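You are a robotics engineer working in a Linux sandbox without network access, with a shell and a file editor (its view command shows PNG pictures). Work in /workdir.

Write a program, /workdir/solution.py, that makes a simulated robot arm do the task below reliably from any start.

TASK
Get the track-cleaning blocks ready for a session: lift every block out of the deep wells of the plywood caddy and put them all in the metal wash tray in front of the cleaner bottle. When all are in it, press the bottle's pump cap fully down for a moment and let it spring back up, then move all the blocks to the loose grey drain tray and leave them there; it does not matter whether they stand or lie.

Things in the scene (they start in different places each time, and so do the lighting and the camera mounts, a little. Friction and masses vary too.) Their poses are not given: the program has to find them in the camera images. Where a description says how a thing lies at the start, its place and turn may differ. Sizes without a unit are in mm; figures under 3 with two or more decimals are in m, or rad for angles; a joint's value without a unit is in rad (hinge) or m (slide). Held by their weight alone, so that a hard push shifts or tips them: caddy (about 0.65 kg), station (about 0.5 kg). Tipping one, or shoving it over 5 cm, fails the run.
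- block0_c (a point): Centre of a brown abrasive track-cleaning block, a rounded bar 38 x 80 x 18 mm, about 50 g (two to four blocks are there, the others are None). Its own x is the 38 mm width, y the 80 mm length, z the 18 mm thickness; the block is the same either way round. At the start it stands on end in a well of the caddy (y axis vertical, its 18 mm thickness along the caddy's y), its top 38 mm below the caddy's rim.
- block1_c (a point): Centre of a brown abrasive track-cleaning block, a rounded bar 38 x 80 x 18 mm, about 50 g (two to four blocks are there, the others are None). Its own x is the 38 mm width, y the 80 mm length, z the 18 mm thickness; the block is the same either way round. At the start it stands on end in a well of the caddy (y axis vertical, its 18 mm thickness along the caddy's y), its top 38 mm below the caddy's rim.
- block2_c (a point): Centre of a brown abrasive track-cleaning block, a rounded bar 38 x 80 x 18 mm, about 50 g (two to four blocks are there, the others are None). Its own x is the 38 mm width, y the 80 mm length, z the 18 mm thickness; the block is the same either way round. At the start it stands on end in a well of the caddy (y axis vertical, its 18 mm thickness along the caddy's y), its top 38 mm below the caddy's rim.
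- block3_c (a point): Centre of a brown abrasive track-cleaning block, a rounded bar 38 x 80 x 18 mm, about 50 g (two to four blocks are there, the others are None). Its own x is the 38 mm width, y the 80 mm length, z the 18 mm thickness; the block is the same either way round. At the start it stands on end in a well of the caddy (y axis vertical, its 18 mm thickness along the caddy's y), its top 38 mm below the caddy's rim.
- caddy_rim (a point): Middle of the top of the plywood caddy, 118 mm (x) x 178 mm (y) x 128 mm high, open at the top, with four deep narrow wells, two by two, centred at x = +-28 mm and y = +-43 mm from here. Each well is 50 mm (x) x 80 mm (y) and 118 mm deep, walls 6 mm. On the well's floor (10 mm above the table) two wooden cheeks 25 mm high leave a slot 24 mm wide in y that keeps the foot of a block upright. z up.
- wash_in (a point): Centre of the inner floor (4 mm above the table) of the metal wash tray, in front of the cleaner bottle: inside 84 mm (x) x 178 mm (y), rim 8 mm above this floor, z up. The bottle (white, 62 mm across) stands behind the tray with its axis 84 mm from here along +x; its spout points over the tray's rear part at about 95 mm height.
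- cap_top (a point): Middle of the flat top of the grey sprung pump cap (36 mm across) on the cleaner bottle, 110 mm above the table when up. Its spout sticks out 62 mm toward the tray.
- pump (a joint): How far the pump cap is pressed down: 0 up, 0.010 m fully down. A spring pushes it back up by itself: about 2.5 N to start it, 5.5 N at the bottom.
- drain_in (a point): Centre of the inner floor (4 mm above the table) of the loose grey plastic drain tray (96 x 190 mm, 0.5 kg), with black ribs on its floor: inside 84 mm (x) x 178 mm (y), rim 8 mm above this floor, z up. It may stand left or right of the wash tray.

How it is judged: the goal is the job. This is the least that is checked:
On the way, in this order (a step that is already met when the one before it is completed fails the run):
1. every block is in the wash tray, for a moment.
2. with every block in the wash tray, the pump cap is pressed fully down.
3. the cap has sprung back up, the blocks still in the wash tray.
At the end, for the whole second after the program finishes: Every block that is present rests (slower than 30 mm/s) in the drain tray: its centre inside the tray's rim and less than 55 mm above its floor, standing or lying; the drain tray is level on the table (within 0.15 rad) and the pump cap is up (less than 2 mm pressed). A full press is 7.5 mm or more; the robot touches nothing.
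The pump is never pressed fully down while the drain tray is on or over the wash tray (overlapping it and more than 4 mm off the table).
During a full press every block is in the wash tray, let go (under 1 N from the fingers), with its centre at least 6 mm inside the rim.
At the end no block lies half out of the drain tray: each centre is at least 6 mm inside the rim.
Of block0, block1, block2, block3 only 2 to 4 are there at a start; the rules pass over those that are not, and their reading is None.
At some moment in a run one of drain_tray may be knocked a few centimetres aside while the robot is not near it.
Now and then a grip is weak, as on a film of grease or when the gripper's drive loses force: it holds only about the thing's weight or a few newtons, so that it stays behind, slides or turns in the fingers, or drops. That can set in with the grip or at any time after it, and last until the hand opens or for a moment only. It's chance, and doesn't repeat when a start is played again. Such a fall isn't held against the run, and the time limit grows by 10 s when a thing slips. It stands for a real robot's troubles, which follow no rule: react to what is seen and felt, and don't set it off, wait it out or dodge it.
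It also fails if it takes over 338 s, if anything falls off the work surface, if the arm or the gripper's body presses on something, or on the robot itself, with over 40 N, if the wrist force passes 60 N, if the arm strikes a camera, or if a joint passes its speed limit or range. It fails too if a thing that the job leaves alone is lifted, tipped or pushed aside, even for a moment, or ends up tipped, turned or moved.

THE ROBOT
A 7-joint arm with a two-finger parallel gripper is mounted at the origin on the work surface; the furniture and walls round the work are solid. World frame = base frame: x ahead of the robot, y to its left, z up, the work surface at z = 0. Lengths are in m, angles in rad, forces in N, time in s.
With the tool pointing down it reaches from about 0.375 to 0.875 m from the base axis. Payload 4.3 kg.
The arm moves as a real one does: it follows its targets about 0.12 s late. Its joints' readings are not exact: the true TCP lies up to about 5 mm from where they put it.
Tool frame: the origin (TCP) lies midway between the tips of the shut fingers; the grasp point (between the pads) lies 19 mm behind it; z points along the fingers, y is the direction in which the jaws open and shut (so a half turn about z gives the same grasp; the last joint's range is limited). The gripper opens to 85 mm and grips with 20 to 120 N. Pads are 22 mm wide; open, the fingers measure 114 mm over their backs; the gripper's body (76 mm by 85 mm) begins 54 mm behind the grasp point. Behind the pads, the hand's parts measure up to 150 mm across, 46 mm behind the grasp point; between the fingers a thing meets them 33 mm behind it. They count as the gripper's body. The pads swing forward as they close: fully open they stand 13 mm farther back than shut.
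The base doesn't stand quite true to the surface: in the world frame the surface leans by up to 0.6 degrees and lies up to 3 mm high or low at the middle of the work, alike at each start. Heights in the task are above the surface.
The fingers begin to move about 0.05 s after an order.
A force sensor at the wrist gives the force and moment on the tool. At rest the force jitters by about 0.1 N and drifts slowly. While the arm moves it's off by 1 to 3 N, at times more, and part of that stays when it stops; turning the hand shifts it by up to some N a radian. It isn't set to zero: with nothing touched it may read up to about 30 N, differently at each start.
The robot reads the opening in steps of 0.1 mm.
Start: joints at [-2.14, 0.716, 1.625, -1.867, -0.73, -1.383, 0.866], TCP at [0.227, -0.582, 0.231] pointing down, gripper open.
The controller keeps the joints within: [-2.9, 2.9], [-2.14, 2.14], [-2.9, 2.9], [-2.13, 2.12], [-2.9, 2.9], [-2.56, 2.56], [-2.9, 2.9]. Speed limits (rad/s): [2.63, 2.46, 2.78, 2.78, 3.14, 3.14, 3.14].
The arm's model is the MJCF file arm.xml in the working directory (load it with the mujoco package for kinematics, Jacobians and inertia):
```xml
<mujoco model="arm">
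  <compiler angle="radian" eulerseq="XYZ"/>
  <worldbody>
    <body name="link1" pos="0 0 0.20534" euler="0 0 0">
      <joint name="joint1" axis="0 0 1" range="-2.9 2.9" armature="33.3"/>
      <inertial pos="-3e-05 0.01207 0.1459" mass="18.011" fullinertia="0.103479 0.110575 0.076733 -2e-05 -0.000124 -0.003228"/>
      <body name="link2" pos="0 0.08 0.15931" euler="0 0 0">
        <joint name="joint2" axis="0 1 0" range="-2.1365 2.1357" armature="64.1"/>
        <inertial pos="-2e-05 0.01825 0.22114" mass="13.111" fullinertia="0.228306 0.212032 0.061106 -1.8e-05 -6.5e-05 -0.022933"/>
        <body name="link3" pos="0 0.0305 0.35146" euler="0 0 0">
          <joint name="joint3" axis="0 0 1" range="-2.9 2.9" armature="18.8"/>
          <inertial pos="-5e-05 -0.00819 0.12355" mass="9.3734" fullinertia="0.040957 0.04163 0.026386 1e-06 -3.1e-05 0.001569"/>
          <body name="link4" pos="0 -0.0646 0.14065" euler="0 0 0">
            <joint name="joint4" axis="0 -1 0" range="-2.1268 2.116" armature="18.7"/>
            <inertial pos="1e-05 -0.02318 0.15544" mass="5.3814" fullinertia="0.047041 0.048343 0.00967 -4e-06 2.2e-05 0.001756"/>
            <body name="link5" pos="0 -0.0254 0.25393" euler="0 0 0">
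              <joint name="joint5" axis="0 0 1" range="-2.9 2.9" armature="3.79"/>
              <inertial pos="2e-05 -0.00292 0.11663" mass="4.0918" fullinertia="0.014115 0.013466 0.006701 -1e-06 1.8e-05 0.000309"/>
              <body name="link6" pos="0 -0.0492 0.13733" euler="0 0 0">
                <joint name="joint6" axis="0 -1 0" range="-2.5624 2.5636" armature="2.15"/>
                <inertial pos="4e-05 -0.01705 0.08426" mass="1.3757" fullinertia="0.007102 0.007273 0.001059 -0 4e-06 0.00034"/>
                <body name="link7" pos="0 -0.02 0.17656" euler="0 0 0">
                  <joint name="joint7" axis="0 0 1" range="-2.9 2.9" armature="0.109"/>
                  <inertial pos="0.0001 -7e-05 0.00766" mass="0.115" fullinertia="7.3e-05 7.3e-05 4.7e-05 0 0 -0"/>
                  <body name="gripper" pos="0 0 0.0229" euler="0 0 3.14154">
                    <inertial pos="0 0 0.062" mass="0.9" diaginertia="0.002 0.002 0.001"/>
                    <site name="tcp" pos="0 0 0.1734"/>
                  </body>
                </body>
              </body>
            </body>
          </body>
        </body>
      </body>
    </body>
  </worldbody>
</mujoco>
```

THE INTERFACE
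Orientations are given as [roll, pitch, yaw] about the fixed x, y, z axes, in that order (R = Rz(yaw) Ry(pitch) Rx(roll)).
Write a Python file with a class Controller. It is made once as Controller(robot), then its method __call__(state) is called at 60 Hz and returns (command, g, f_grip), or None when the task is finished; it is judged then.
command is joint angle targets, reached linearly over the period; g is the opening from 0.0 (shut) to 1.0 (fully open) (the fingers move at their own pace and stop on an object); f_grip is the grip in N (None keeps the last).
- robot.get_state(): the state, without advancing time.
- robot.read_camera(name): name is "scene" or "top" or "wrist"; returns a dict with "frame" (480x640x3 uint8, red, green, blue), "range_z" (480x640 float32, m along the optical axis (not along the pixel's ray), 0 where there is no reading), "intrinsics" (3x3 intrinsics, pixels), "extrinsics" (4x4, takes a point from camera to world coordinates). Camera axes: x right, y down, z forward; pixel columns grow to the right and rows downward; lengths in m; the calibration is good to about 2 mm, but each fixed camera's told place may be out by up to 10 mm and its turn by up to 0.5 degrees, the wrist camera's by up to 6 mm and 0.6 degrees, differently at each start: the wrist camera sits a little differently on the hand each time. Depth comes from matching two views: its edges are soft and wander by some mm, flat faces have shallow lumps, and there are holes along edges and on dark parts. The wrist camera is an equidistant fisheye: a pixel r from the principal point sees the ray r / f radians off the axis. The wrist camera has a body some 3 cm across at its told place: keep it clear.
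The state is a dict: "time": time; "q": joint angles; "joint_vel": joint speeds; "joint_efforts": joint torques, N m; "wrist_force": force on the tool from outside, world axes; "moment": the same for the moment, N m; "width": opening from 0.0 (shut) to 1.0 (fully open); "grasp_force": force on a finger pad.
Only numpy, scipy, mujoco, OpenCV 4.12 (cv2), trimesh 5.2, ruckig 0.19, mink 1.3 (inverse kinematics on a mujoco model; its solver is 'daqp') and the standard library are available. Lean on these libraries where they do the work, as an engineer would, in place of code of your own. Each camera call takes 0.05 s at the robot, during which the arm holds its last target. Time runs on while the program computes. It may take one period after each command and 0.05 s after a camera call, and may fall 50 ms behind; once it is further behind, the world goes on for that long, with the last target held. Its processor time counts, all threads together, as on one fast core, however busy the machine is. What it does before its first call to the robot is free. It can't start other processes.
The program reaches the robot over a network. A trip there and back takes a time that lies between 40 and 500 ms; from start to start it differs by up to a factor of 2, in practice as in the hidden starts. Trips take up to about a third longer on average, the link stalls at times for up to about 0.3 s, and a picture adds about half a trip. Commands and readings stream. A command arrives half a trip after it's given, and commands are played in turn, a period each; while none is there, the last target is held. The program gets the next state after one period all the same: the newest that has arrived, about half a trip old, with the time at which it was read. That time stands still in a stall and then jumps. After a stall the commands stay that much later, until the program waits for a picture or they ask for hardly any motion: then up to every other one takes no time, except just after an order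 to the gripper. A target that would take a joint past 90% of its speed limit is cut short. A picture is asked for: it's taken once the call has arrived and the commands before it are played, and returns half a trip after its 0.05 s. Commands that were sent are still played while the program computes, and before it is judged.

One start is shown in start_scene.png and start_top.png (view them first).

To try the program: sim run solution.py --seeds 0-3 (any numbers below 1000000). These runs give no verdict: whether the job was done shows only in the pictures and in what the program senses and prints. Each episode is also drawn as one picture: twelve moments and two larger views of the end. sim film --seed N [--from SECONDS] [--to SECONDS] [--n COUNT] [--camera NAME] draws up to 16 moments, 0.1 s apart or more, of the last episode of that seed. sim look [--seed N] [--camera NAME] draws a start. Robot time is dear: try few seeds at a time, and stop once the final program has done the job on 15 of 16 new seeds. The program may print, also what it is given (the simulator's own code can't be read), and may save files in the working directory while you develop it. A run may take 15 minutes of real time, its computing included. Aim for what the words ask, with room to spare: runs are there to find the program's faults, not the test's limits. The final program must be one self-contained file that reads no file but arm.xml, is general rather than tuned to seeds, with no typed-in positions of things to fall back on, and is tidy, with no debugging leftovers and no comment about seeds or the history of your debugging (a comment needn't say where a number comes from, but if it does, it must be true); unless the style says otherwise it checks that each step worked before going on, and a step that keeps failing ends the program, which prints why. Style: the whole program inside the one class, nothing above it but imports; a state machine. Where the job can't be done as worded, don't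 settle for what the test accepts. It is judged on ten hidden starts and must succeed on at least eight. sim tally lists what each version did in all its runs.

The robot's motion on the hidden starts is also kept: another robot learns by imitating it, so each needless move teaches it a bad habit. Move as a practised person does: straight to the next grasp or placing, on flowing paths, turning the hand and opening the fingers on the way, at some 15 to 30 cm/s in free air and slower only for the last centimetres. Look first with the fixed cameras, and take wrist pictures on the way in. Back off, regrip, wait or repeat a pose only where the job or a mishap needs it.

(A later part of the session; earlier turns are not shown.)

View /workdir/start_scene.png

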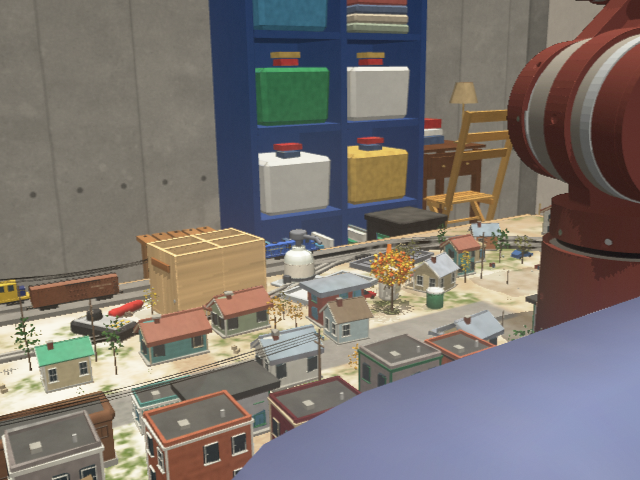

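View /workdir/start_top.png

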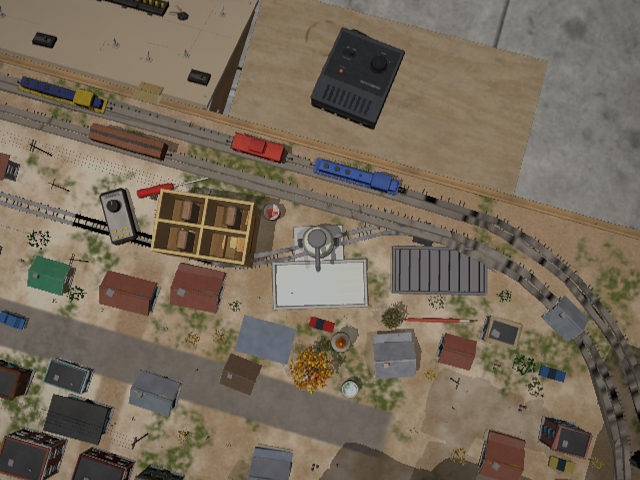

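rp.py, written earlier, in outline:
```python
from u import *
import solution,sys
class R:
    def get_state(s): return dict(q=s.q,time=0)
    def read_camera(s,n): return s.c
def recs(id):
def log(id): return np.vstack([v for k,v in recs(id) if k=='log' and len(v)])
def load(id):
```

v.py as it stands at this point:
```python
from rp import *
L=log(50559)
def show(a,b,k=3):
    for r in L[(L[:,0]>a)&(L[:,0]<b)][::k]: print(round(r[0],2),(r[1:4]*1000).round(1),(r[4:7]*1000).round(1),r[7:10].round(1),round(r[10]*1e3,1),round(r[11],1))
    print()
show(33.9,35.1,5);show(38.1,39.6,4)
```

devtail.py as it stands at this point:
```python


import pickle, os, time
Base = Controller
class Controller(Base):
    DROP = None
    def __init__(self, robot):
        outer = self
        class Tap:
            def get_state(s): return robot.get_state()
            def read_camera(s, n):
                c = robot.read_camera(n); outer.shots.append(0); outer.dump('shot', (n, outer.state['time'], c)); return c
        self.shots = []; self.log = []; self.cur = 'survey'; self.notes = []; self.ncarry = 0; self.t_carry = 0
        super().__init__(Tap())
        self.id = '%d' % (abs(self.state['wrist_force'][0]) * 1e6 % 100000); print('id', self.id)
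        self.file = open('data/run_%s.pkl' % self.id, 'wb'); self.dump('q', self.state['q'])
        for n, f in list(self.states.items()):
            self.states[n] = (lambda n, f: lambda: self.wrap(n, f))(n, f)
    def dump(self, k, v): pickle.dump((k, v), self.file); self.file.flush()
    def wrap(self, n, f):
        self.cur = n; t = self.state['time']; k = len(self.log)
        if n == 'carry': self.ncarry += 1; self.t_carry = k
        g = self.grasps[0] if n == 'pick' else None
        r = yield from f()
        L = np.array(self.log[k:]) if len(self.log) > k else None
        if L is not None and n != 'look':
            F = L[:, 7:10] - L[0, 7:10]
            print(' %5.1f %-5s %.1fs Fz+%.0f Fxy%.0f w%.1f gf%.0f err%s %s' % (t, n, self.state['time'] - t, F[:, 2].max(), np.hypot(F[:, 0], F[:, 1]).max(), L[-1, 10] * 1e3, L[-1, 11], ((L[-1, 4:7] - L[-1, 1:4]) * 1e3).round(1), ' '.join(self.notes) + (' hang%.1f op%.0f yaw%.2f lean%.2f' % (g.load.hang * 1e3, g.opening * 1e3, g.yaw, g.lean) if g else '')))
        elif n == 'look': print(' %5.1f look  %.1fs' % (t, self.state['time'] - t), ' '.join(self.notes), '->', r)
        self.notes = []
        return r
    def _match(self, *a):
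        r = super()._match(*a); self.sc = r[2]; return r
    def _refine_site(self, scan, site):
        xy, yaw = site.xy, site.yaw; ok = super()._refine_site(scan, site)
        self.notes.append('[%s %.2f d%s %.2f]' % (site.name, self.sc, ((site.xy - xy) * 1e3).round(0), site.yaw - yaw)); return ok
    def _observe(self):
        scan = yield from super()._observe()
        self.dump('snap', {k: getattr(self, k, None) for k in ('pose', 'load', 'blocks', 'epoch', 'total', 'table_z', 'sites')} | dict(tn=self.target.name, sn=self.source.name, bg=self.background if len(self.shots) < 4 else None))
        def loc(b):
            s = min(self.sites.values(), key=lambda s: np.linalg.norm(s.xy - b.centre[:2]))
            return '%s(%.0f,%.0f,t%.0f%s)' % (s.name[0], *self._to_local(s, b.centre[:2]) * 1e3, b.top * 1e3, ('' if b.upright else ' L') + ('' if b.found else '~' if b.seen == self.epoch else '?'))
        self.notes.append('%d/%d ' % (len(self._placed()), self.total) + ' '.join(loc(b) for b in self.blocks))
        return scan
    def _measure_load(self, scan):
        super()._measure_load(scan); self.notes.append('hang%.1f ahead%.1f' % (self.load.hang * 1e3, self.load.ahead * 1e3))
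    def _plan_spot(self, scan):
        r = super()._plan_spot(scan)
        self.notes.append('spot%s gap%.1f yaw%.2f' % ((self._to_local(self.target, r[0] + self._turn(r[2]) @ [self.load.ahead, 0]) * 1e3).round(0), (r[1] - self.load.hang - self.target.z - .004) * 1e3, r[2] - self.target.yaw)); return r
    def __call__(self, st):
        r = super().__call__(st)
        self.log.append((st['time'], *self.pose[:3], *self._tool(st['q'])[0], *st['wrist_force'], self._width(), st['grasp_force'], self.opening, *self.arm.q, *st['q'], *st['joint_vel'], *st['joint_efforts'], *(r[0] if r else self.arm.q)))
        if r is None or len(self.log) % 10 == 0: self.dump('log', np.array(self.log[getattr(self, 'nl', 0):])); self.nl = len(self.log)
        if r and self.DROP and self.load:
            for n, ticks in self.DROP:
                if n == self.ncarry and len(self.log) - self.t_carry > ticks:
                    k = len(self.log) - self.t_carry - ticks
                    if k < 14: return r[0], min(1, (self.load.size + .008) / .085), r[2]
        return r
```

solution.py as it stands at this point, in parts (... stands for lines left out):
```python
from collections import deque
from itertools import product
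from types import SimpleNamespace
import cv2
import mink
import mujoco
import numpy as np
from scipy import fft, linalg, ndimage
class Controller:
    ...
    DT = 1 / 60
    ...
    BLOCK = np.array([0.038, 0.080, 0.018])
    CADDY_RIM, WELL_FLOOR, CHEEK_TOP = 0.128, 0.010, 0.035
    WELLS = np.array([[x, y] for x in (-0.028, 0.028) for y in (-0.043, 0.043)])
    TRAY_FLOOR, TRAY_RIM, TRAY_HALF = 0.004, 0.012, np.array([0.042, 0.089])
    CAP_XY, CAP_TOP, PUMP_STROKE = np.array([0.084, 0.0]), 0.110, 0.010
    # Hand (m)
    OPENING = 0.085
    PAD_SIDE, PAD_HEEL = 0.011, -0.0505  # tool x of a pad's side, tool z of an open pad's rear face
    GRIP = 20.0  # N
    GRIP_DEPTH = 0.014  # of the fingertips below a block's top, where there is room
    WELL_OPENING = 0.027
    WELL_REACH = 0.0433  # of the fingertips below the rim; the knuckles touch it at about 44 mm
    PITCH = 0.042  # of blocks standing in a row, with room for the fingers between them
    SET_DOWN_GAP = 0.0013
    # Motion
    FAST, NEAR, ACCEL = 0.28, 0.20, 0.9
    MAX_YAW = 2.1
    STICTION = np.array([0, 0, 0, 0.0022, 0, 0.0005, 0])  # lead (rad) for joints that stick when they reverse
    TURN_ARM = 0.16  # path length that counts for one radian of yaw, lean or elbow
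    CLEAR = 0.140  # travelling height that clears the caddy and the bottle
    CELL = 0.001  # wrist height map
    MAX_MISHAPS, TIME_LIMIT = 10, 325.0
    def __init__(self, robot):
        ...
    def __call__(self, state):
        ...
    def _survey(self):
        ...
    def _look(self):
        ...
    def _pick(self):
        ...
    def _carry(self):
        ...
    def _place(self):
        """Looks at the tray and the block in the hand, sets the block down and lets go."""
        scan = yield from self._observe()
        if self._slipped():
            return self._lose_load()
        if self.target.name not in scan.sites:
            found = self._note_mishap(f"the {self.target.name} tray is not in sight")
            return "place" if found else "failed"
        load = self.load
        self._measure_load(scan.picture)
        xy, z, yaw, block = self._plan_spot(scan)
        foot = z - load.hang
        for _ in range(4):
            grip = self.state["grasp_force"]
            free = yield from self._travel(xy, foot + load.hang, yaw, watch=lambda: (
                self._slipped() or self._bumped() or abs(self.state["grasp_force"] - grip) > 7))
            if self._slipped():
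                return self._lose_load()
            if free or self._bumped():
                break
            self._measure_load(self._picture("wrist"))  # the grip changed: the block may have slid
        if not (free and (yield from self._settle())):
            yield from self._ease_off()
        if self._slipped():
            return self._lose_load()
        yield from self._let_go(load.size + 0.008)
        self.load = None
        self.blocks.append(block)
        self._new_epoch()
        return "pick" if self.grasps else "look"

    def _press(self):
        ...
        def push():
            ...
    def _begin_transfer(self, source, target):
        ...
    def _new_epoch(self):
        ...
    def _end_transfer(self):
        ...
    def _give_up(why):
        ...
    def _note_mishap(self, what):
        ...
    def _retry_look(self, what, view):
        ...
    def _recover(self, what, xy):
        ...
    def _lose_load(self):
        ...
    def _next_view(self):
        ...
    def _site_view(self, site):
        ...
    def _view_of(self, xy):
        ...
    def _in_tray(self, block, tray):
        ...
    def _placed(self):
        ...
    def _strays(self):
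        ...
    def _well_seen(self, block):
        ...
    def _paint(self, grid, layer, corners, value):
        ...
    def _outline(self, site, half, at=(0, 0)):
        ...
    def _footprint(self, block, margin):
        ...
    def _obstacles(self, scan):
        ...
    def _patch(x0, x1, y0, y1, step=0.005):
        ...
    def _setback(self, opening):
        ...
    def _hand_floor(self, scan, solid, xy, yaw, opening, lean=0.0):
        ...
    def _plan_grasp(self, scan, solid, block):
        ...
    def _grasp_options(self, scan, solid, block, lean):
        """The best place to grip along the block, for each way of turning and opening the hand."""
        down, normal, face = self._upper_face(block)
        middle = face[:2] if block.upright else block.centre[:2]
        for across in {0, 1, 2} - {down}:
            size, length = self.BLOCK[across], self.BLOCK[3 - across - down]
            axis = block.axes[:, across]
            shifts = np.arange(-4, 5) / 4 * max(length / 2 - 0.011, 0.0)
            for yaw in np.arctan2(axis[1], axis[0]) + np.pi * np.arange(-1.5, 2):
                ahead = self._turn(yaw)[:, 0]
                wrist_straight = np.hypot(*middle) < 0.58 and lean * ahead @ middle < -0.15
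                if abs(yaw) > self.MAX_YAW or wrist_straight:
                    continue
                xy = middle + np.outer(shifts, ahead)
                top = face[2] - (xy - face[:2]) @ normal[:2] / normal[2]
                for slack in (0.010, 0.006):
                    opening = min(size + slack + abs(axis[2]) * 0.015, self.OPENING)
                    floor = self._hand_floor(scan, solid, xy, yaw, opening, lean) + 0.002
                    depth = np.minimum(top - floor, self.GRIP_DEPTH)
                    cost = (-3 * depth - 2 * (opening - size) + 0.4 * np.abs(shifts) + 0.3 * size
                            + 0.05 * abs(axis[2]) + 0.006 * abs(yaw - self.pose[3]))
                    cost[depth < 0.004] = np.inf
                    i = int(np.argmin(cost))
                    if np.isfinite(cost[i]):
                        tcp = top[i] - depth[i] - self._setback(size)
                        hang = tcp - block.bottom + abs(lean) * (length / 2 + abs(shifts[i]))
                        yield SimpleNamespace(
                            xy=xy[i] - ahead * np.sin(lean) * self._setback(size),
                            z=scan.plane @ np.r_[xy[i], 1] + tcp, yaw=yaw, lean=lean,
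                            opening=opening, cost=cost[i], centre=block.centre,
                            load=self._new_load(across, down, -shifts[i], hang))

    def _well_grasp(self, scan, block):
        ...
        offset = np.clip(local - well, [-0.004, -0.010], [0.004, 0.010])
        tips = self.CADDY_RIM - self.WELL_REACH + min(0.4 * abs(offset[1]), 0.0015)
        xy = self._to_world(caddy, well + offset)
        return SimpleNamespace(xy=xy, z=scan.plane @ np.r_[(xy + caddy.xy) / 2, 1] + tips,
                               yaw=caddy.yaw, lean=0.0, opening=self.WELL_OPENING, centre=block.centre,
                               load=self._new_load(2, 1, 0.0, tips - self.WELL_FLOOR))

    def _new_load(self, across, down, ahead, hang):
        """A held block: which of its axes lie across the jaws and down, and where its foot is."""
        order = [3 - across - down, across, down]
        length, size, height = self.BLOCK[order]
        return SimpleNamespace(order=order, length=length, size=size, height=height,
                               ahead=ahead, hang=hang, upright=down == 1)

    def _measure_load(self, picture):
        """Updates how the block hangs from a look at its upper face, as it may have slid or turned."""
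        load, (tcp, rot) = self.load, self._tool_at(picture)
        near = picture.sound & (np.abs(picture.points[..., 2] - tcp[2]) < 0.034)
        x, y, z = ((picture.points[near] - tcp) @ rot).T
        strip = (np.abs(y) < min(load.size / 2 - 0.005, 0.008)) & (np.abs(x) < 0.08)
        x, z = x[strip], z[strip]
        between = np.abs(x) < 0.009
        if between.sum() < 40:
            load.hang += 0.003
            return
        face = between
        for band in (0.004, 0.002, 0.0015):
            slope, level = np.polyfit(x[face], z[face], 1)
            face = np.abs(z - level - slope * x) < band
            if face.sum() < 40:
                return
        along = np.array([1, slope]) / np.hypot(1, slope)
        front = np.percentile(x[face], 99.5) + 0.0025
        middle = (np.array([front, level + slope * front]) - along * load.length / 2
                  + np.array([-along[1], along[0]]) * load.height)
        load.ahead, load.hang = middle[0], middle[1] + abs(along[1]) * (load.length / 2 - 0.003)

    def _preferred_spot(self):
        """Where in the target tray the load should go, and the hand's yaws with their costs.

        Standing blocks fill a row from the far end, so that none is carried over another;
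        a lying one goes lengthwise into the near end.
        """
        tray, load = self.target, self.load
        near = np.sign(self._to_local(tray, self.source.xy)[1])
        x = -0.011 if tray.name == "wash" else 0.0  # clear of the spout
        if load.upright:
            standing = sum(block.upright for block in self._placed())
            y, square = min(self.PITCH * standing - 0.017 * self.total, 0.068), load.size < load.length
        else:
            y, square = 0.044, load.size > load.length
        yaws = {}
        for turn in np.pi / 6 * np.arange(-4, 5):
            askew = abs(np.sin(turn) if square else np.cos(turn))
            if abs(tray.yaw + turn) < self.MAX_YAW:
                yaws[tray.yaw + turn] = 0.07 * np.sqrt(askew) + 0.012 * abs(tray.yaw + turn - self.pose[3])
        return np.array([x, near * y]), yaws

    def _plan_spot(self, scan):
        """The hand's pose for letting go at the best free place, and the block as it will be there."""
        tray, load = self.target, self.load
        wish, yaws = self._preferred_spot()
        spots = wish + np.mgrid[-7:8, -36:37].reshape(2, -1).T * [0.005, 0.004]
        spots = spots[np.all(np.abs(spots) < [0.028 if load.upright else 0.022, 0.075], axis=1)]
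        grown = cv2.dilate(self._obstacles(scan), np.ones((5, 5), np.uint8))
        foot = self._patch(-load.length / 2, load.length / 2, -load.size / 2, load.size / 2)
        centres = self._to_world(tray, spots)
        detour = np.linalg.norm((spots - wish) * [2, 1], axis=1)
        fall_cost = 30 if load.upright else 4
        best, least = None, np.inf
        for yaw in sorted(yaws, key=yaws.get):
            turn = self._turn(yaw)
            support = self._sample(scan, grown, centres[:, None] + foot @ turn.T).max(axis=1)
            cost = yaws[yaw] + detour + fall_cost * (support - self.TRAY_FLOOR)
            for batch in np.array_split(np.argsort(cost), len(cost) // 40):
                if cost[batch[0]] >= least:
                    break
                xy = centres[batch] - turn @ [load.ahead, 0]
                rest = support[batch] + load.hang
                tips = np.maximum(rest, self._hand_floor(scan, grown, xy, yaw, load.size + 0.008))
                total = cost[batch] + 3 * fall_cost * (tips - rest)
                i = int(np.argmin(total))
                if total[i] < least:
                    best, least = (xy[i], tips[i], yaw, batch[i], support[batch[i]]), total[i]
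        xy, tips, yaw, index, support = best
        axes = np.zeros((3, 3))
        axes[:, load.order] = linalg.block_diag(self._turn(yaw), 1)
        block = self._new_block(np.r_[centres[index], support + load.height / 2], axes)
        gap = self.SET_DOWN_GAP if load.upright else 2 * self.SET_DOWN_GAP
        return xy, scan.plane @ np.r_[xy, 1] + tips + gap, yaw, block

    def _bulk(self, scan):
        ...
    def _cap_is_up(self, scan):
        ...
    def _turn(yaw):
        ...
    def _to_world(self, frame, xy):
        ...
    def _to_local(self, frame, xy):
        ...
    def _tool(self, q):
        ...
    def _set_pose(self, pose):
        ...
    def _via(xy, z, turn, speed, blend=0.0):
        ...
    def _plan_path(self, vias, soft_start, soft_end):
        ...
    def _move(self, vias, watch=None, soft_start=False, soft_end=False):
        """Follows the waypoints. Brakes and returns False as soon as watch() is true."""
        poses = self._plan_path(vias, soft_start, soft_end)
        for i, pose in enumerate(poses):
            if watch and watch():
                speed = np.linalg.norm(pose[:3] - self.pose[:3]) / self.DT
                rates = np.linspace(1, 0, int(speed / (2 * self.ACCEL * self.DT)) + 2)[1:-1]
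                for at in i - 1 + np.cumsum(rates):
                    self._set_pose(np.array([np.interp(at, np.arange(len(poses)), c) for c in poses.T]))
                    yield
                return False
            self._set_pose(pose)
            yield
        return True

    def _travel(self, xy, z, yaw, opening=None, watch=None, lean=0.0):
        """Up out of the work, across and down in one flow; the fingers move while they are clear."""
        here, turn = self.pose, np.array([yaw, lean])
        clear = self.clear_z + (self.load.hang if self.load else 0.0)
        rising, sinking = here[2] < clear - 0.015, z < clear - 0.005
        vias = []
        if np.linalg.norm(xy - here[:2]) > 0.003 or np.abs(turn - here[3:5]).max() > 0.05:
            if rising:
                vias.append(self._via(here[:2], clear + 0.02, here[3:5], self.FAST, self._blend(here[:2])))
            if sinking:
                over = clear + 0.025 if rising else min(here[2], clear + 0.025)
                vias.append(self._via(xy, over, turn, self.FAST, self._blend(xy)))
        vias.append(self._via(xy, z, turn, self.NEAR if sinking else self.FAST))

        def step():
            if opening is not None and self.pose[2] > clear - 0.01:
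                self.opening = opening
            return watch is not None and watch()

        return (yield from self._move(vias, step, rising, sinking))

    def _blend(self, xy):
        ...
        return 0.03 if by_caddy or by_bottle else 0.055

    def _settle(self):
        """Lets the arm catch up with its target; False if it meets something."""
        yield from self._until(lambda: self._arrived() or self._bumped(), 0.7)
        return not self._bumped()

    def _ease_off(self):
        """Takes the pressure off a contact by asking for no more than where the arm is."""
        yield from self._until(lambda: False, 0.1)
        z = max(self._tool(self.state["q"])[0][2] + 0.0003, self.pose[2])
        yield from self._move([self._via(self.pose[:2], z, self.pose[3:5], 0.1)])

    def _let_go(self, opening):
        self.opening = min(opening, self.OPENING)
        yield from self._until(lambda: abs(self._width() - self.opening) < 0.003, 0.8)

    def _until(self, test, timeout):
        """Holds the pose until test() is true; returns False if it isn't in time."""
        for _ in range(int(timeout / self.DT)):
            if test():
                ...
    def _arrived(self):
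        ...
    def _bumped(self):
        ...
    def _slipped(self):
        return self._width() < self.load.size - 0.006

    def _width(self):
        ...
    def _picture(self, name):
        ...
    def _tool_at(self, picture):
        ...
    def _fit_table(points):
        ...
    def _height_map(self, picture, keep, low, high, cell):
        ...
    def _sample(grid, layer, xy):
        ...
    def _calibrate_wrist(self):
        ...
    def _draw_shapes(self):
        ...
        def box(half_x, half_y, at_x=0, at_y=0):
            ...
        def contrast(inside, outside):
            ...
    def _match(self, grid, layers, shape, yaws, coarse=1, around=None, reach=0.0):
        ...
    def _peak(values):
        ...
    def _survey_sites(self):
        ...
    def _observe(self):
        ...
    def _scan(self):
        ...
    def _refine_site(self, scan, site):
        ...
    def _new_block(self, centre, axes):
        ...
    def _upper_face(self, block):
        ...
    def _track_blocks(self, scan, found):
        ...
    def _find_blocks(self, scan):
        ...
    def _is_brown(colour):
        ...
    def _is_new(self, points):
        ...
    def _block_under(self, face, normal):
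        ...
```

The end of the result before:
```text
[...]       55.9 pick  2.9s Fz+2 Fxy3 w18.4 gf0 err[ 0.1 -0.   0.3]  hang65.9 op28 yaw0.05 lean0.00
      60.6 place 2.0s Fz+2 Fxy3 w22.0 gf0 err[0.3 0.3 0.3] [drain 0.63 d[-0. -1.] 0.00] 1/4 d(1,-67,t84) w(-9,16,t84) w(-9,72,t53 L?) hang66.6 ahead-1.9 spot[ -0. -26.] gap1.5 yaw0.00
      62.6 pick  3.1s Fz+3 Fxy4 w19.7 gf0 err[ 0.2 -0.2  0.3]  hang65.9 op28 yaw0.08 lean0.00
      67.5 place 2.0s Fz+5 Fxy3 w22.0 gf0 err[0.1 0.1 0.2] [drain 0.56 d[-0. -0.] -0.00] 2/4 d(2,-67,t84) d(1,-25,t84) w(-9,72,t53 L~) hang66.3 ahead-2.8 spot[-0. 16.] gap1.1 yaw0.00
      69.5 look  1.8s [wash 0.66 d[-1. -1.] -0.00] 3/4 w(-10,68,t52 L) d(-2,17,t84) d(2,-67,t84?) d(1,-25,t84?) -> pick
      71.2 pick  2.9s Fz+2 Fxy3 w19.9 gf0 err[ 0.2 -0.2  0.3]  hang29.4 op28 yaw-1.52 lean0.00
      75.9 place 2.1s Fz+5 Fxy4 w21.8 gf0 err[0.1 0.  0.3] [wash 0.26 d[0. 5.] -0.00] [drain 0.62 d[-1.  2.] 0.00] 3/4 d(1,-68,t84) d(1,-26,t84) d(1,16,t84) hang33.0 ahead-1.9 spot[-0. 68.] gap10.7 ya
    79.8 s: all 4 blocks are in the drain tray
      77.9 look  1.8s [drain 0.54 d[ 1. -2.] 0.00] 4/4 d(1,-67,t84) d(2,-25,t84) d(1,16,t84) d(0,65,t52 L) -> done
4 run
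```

```bash
cd /workdir; cat > v.py <<'E'
from rp import *
ims=[]
for t,C,sc in load(28304):
    if C.load and (20<t<21 or 39<t<40 or 56<t<57):
        tcp,rot=C._tool_at(sc.picture);P=sc.picture;Q=(P.points[P.sound]-tcp)@rot*1000
        im=np.zeros((480,640,3),'u1')
        for a in Q[(abs(Q[:,1])<8)&(abs(Q[:,0])<78)&(Q[:,2]>-35)&(Q[:,2]<84)]: im[int((a[2]+35)*4),int(320+a[0]*4)]=255
        cv2.circle(im,(320,140),3,(0,0,255));ims.append(np.vstack([P.colour[...,::-1],im]))
cv2.imwrite('a.png',np.hstack(ims))
L=log(22603)
for r in L[(L[:,0]>38.6)][::4]: print(round(r[0],2),(r[3]*1000).round(1),(r[6]*1000).round(1),r[7:10].round(1),round(r[10]*1e3,1),round(r[11],1))
E
python v.py
```

View /workdir/a.png

```text
38.73 206.0 206.8 [-3.  -1.5 -4.2] 17.3 21.6
38.81 205.7 206.8 [-3.1 -1.3 -4.3] 17.3 21.6
38.87 203.6 206.8 [-3.  -1.5 -4.4] 17.3 21.6
38.93 198.1 206.8 [-3.  -1.6 -4.1] 17.3 21.6
39.0 188.6 206.2 [-2.8 -1.6 -3.6] 17.3 21.6
39.08 176.1 204.0 [-3.9 -1.5 -2.8] 17.3 21.6
39.14 162.8 199.7 [-2.1 -1.3 -4.1] 17.3 21.6
39.2 149.4 194.3 [-2.9 -0.6 -3.8] 17.3 21.6
39.27 136.1 184.7 [-3.8 -1.3 -3.5] 17.3 21.6
39.33 122.8 171.9 [-3.2 -2.  -3.8] 17.3 21.6
39.41 109.6 155.6 [-2.6 -0.  -3.5] 17.3 21.6
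39.48 98.2 141.0 [-4.  -1.8 -4.7] 17.3 21.6
39.54 89.7 127.3 [-4.  -0.6 -7.2] 17.3 21.6
39.6 83.7 116.3 [-1.7 -1.7 -5.3] 17.3 21.6
```

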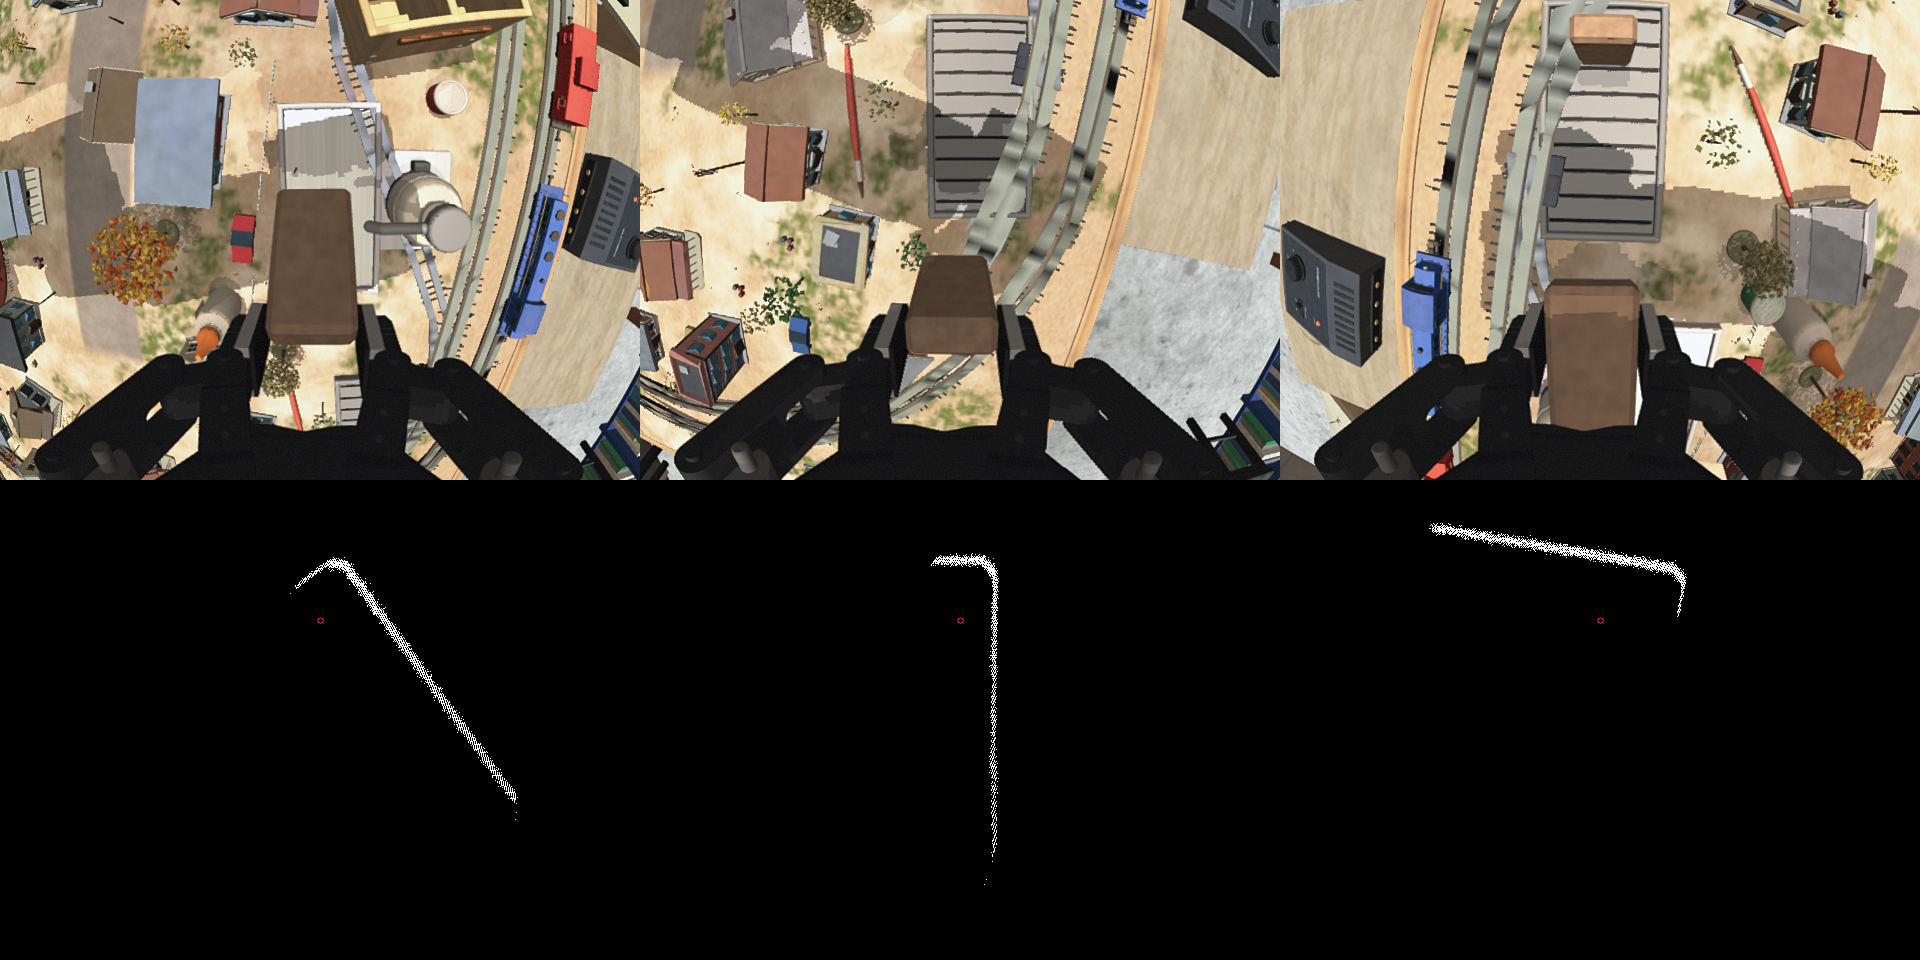

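```bash
cd /workdir; python - <<'E'
s=open('solution.py').read()
def rep(a,b):
    global s
    assert s.count(a)==1,a
    s=s.replace(a,b)
def sec(a,b,new):
    global s
    i=s.index(a);j=s.index(b,i);s=s[:i]+new+s[j:]
sec("    def _new_load","    def _preferred_spot",'''    def _new_load(self, across, down, ahead, hang):
        """A held block: which of its axes lie across the jaws and down, and where its foot is."""
        order = [3 - across - down, across, down]
        length, size, height = self.BLOCK[order]
        return SimpleNamespace(order=order, length=length, size=size, height=height,
                               ahead=ahead, hang=hang, lean=0.0, upright=down == 1)

    def _measure_load(self, picture):
        """Updates how the block hangs, as it may have slid or turned, from its top and front faces."""
        tcp, rot = self._tool_at(picture)
        z = picture.points[..., 2]
        near = picture.sound & (z > max(tcp[2] - 0.1, self.table_z + 0.015)) & (z < tcp[2] + 0.042)
        points = (picture.points[near] - tcp) @ rot
        profile = points[(np.abs(points[:, 1]) < 0.004) & (np.abs(points[:, 0]) < 0.085), ::2]
        cells = tuple(np.int32((profile.T + 0.15) / 0.002))
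        filled = np.zeros((150, 150), np.uint8)
        filled[cells] = 1
        labels = cv2.connectedComponents(cv2.dilate(filled, np.ones((2, 2))))[1][cells]
        gripped = np.linalg.norm(profile - [0, -0.008], axis=1) < 0.018
        if gripped.sum() < 30:
            self.load.hang += 0.003
            return
        profile = profile[labels == np.bincount(labels[gripped]).argmax()]

        def sharpness(angle):
            turned = profile @ self._turn(angle)
            return sum((np.convolve(np.bincount(np.int32((v - v.min()) / 0.0005)), np.ones(3)) ** 2).sum()
                       for v in turned.T)

        tilt = max(np.arange(-0.78, 0.79, 0.02), key=sharpness)
        x, z = (profile @ self._turn(tilt)).T
        top = np.median(z[z < np.percentile(z, 2) + 0.002])
        front = np.median(x[x > np.percentile(x, 99) - 0.002])
        along, across, down = self.load.order
        if z.max() - top > self.load.height + 0.01 or front - x.min() > self.load.length + 0.01:
            down = along  # it has swung round by a quarter turn
        load = self.load = self._new_load(across, down, 0.0, 0.0)
        load.lean = float(np.clip(-tilt, -0.35, 0.35)) if abs(tilt) > 0.07 else 0.0
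        left = tilt + load.lean
        load.ahead, load.hang = self._turn(left) @ [front - load.length / 2, top + load.height]
        load.hang += abs(np.sin(left)) * (load.length / 2 - 0.003)

''')
sec("        load = self.load\n        self._measure_load(scan.picture)","            if self._slipped():\n                return self._lose_load()\n            if free",'''        self._measure_load(scan.picture)
        for _ in range(4):
            xy, z, yaw, block = self._plan_spot(scan)
            grip = self.state["grasp_force"]
            free = yield from self._travel(xy, z, yaw, lean=self.load.lean, watch=lambda: (
                self._slipped() or self._bumped() or abs(self.state["grasp_force"] - grip) > 10))
''')
rep("self._let_go(load.size + 0.008)","self._let_go(self.load.size + 0.008)")
rep("return self._width() < self.load.size - 0.006","return abs(self._width() - self.load.size) > 0.006")
rep('''            y, square = min(self.PITCH * standing - 0.017 * self.total, 0.068), load.size < load.length
''','''            pitch = self.PITCH if standing == len(self._placed()) else self.TIGHT_PITCH
            y, square = min(pitch * standing - 0.017 * self.total, 0.068), load.size < load.length
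''')
rep('''    PITCH = 0.042  # of blocks standing in a row, with room for the fingers between them
''','''    PITCH = 0.042  # of blocks standing in a row, with room for the fingers between them
    TIGHT_PITCH = 0.035  # the same, when a lying block takes up part of the tray
''')
rep('''                tips = np.maximum(rest, self._hand_floor(scan, grown, xy, yaw, load.size + 0.008))
                total = cost[batch] + 3 * fall_cost * (tips - rest)
''','''                floor = self._hand_floor(scan, grown, xy, yaw, load.size + 0.008, load.lean)
                tips = np.maximum(rest, floor)
                regrip = np.minimum(rest, self.TRAY_FLOOR + load.height - 0.005) if load.upright else rest
                total = cost[batch] + 3 * fall_cost * np.maximum(floor - regrip, 0)
''')
rep("+ 0.3 * size\n","+ 1.2 * size\n")
rep("SET_DOWN_GAP = 0.0013","SET_DOWN_GAP = 0.0015")
sec('''        """Follows the waypoints. Brakes''',"    def _travel",'''        """Follows the waypoints. Stops short and returns False as soon as watch() is true."""
        poses = self._plan_path(vias, soft_start, soft_end)
        for i, pose in enumerate(poses):
            if watch and watch():
                step = pose[:3] - self.pose[:3]
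                if -step[2] > 3 * np.hypot(*step[:2]):
                    yield from self._ease_off()
                    return False
                ticks = np.linalg.norm(step) / (2 * self.ACCEL * self.DT ** 2)
                for at in i - 1 + np.cumsum(np.linspace(1, 0, int(ticks) + 2)[1:-1]):
                    self._set_pose(np.array([np.interp(at, np.arange(len(poses)), c) for c in poses.T]))
                    yield
                return False
            self._set_pose(pose)
            yield
        return True

''')
sec("    def _ease_off","    def _let_go",'''    def _ease_off(self):
        """Takes the target back up to where the lagging arm is, so that it presses no further."""
        rise = self._tool(self.state["q"])[0][2] + 0.0003 - self.pose[2]
        ticks = int(np.ceil(rise / 0.005))
        for _ in range(ticks):
            self._set_pose(self.pose + [0, 0, rise / ticks, 0, 0, 0])
            yield

''')
open('solution.py','w').write(s)
s=open('devtail.py').read()
s=s.replace("'hang%.1f ahead%.1f' % (self.load.hang * 1e3, self.load.ahead * 1e3)","'hang%.1f ahead%.1f lean%.2f' % (self.load.hang * 1e3, self.load.ahead * 1e3, self.load.lean)")
open('devtail.py','w').write(s)
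E
cat > v.py <<'E'
from rp import *
import time
for id in (28304,47270,70021,50559,26395):
  for t,C,sc in load(id):
    if C.load:
        o=(C.load.order,round(C.load.hang*1e3,1));t0=time.time();C._measure_load(sc.picture);l=C.load;t1=time.time();C._plan_spot(sc)
        print(id,round(t,1),o,'->',l.order,'%.1f %.1f %.2f'%(l.hang*1e3,l.ahead*1e3,l.lean),round(t1-t0,3),round(time.time()-t1,3))
E
python v.py
```

```text
28304 8.1 ([0, 2, 1], np.float64(75.0)) -> [0, 2, 1] 74.8 0.0 0.00 0.016 0.029
28304 20.5 ([2, 0, 1], np.float64(71.4)) -> [2, 0, 1] 67.8 22.9 0.35 0.021 0.042
28304 28.6 ([0, 2, 1], np.float64(74.8)) -> [0, 2, 1] 74.4 -1.0 0.00 0.016 0.049
28304 39.6 ([2, 0, 1], np.float64(64.8)) -> [2, 0, 1] 65.1 -0.5 0.00 0.014 0.038
28304 48.0 ([0, 2, 1], np.float64(65.9)) -> [0, 2, 1] 65.5 -1.0 0.00 0.019 0.034
28304 56.3 ([1, 0, 2], np.float64(6.3)) -> [1, 0, 2] 2.2 -21.2 -0.18 0.018 0.048
28304 66.3 ([1, 0, 2], np.float64(3.9)) -> [1, 0, 2] 4.6 -27.4 0.12 0.018 0.047
47270 8.5 ([0, 2, 1], np.float64(75.1)) -> [0, 2, 1] 75.0 -1.0 0.00 0.017 0.028
47270 21.8 ([0, 2, 1], np.float64(75.0)) -> [0, 2, 1] 75.4 0.5 0.00 0.017 0.031
47270 32.9 ([0, 2, 1], np.float64(65.9)) -> [0, 2, 1] 66.2 -2.1 0.00 0.015 0.031
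47270 40.7 ([0, 2, 1], np.float64(65.9)) -> [0, 2, 1] 66.5 -2.6 0.00 0.016 0.036
47270 50.1 ([1, 2, 0], np.float64(28.8)) -> [1, 2, 0] 23.4 -2.3 0.10 0.025 0.063
47270 59.4 ([1, 0, 2], np.float64(12.1)) -> [1, 0, 2] 3.5 2.8 0.22 0.023 0.077
70021 8.4 ([0, 2, 1], np.float64(74.7)) -> [0, 2, 1] 74.7 -1.1 0.00 0.017 0.037
70021 21.9 ([0, 2, 1], np.float64(74.7)) -> [0, 2, 1] 75.0 -2.1 0.00 0.017 0.038
70021 29.4 ([0, 2, 1], np.float64(75.2)) -> [0, 2, 1] 75.0 0.0 0.00 0.018 0.035
70021 41.8 ([1, 2, 0], np.float64(23.9)) -> [1, 2, 0] 23.1 0.2 -0.08 0.023 0.046
70021 53.6 ([0, 2, 1], np.float64(65.9)) -> [0, 2, 1] 66.4 -2.0 0.00 0.024 0.045
70021 60.6 ([0, 2, 1], np.float64(65.9)) -> [0, 2, 1] 66.3 -2.5 0.00 0.021 0.047
70021 67.5 ([0, 2, 1], np.float64(65.9)) -> [0, 2, 1] 65.9 -3.6 0.00 0.025 0.047
70021 75.9 ([1, 2, 0], np.float64(29.4)) -> [1, 2, 0] 28.1 0.0 -0.12 0.015 0.049
50559 8.3 ([0, 2, 1], np.float64(75.5)) -> [0, 2, 1] 75.3 1.4 0.00 0.018 0.046
50559 15.3 ([0, 2, 1], np.float64(75.3)) -> [0, 2, 1] 74.7 -0.6 0.00 0.018 0.044
50559 28.5 ([0, 2, 1], np.float64(75.1)) -> [0, 2, 1] 75.8 -1.0 0.00 0.014 0.022
50559 40.1 ([1, 2, 0], np.float64(24.0)) -> [1, 2, 0] 23.8 2.2 0.00 0.024 0.041
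50559 58.2 ([0, 2, 1], np.float64(66.0)) -> [0, 2, 1] 65.8 -0.9 0.00 0.018 0.033
50559 65.8 ([0, 2, 1], np.float64(66.0)) -> [0, 2, 1] 66.1 -0.6 0.00 0.017 0.035
50559 75.4 ([1, 2, 0], np.float64(29.7)) -> [1, 2, 0] 23.6 -2.3 0.12 0.023 0.041
50559 83.9 ([1, 0, 2], np.float64(15.8)) -> [1, 0, 2] 6.5 6.3 -0.16 0.021 0.055
26395 6.8 ([0, 2, 1], np.float64(74.9)) -> [0, 2, 1] 74.4 2.7 0.00 0.015 0.039
26395 14.0 ([0, 2, 1], np.float64(75.3)) -> [0, 2, 1] 74.8 -0.8 0.00 0.017 0.042
26395 27.3 ([0, 2, 1], np.float64(75.1)) -> [0, 2, 1] 74.7 -1.9 0.00 0.015 0.029
26395 37.0 ([0, 1, 2], np.float64(16.6)) -> [0, 1, 2] 7.1 -0.4 0.35 0.016 0.111
26395 49.1 ([0, 2, 1], np.float64(66.0)) -> [0, 2, 1] 66.0 -1.2 0.00 0.014 0.024
26395 62.5 ([0, 2, 1], np.float64(66.0)) -> [0, 2, 1] 65.6 -1.9 0.00 0.016 0.044
26395 71.1 ([1, 0, 2], np.float64(9.6)) -> [1, 0, 2] 2.8 6.8 -0.14 0.028 0.068
```

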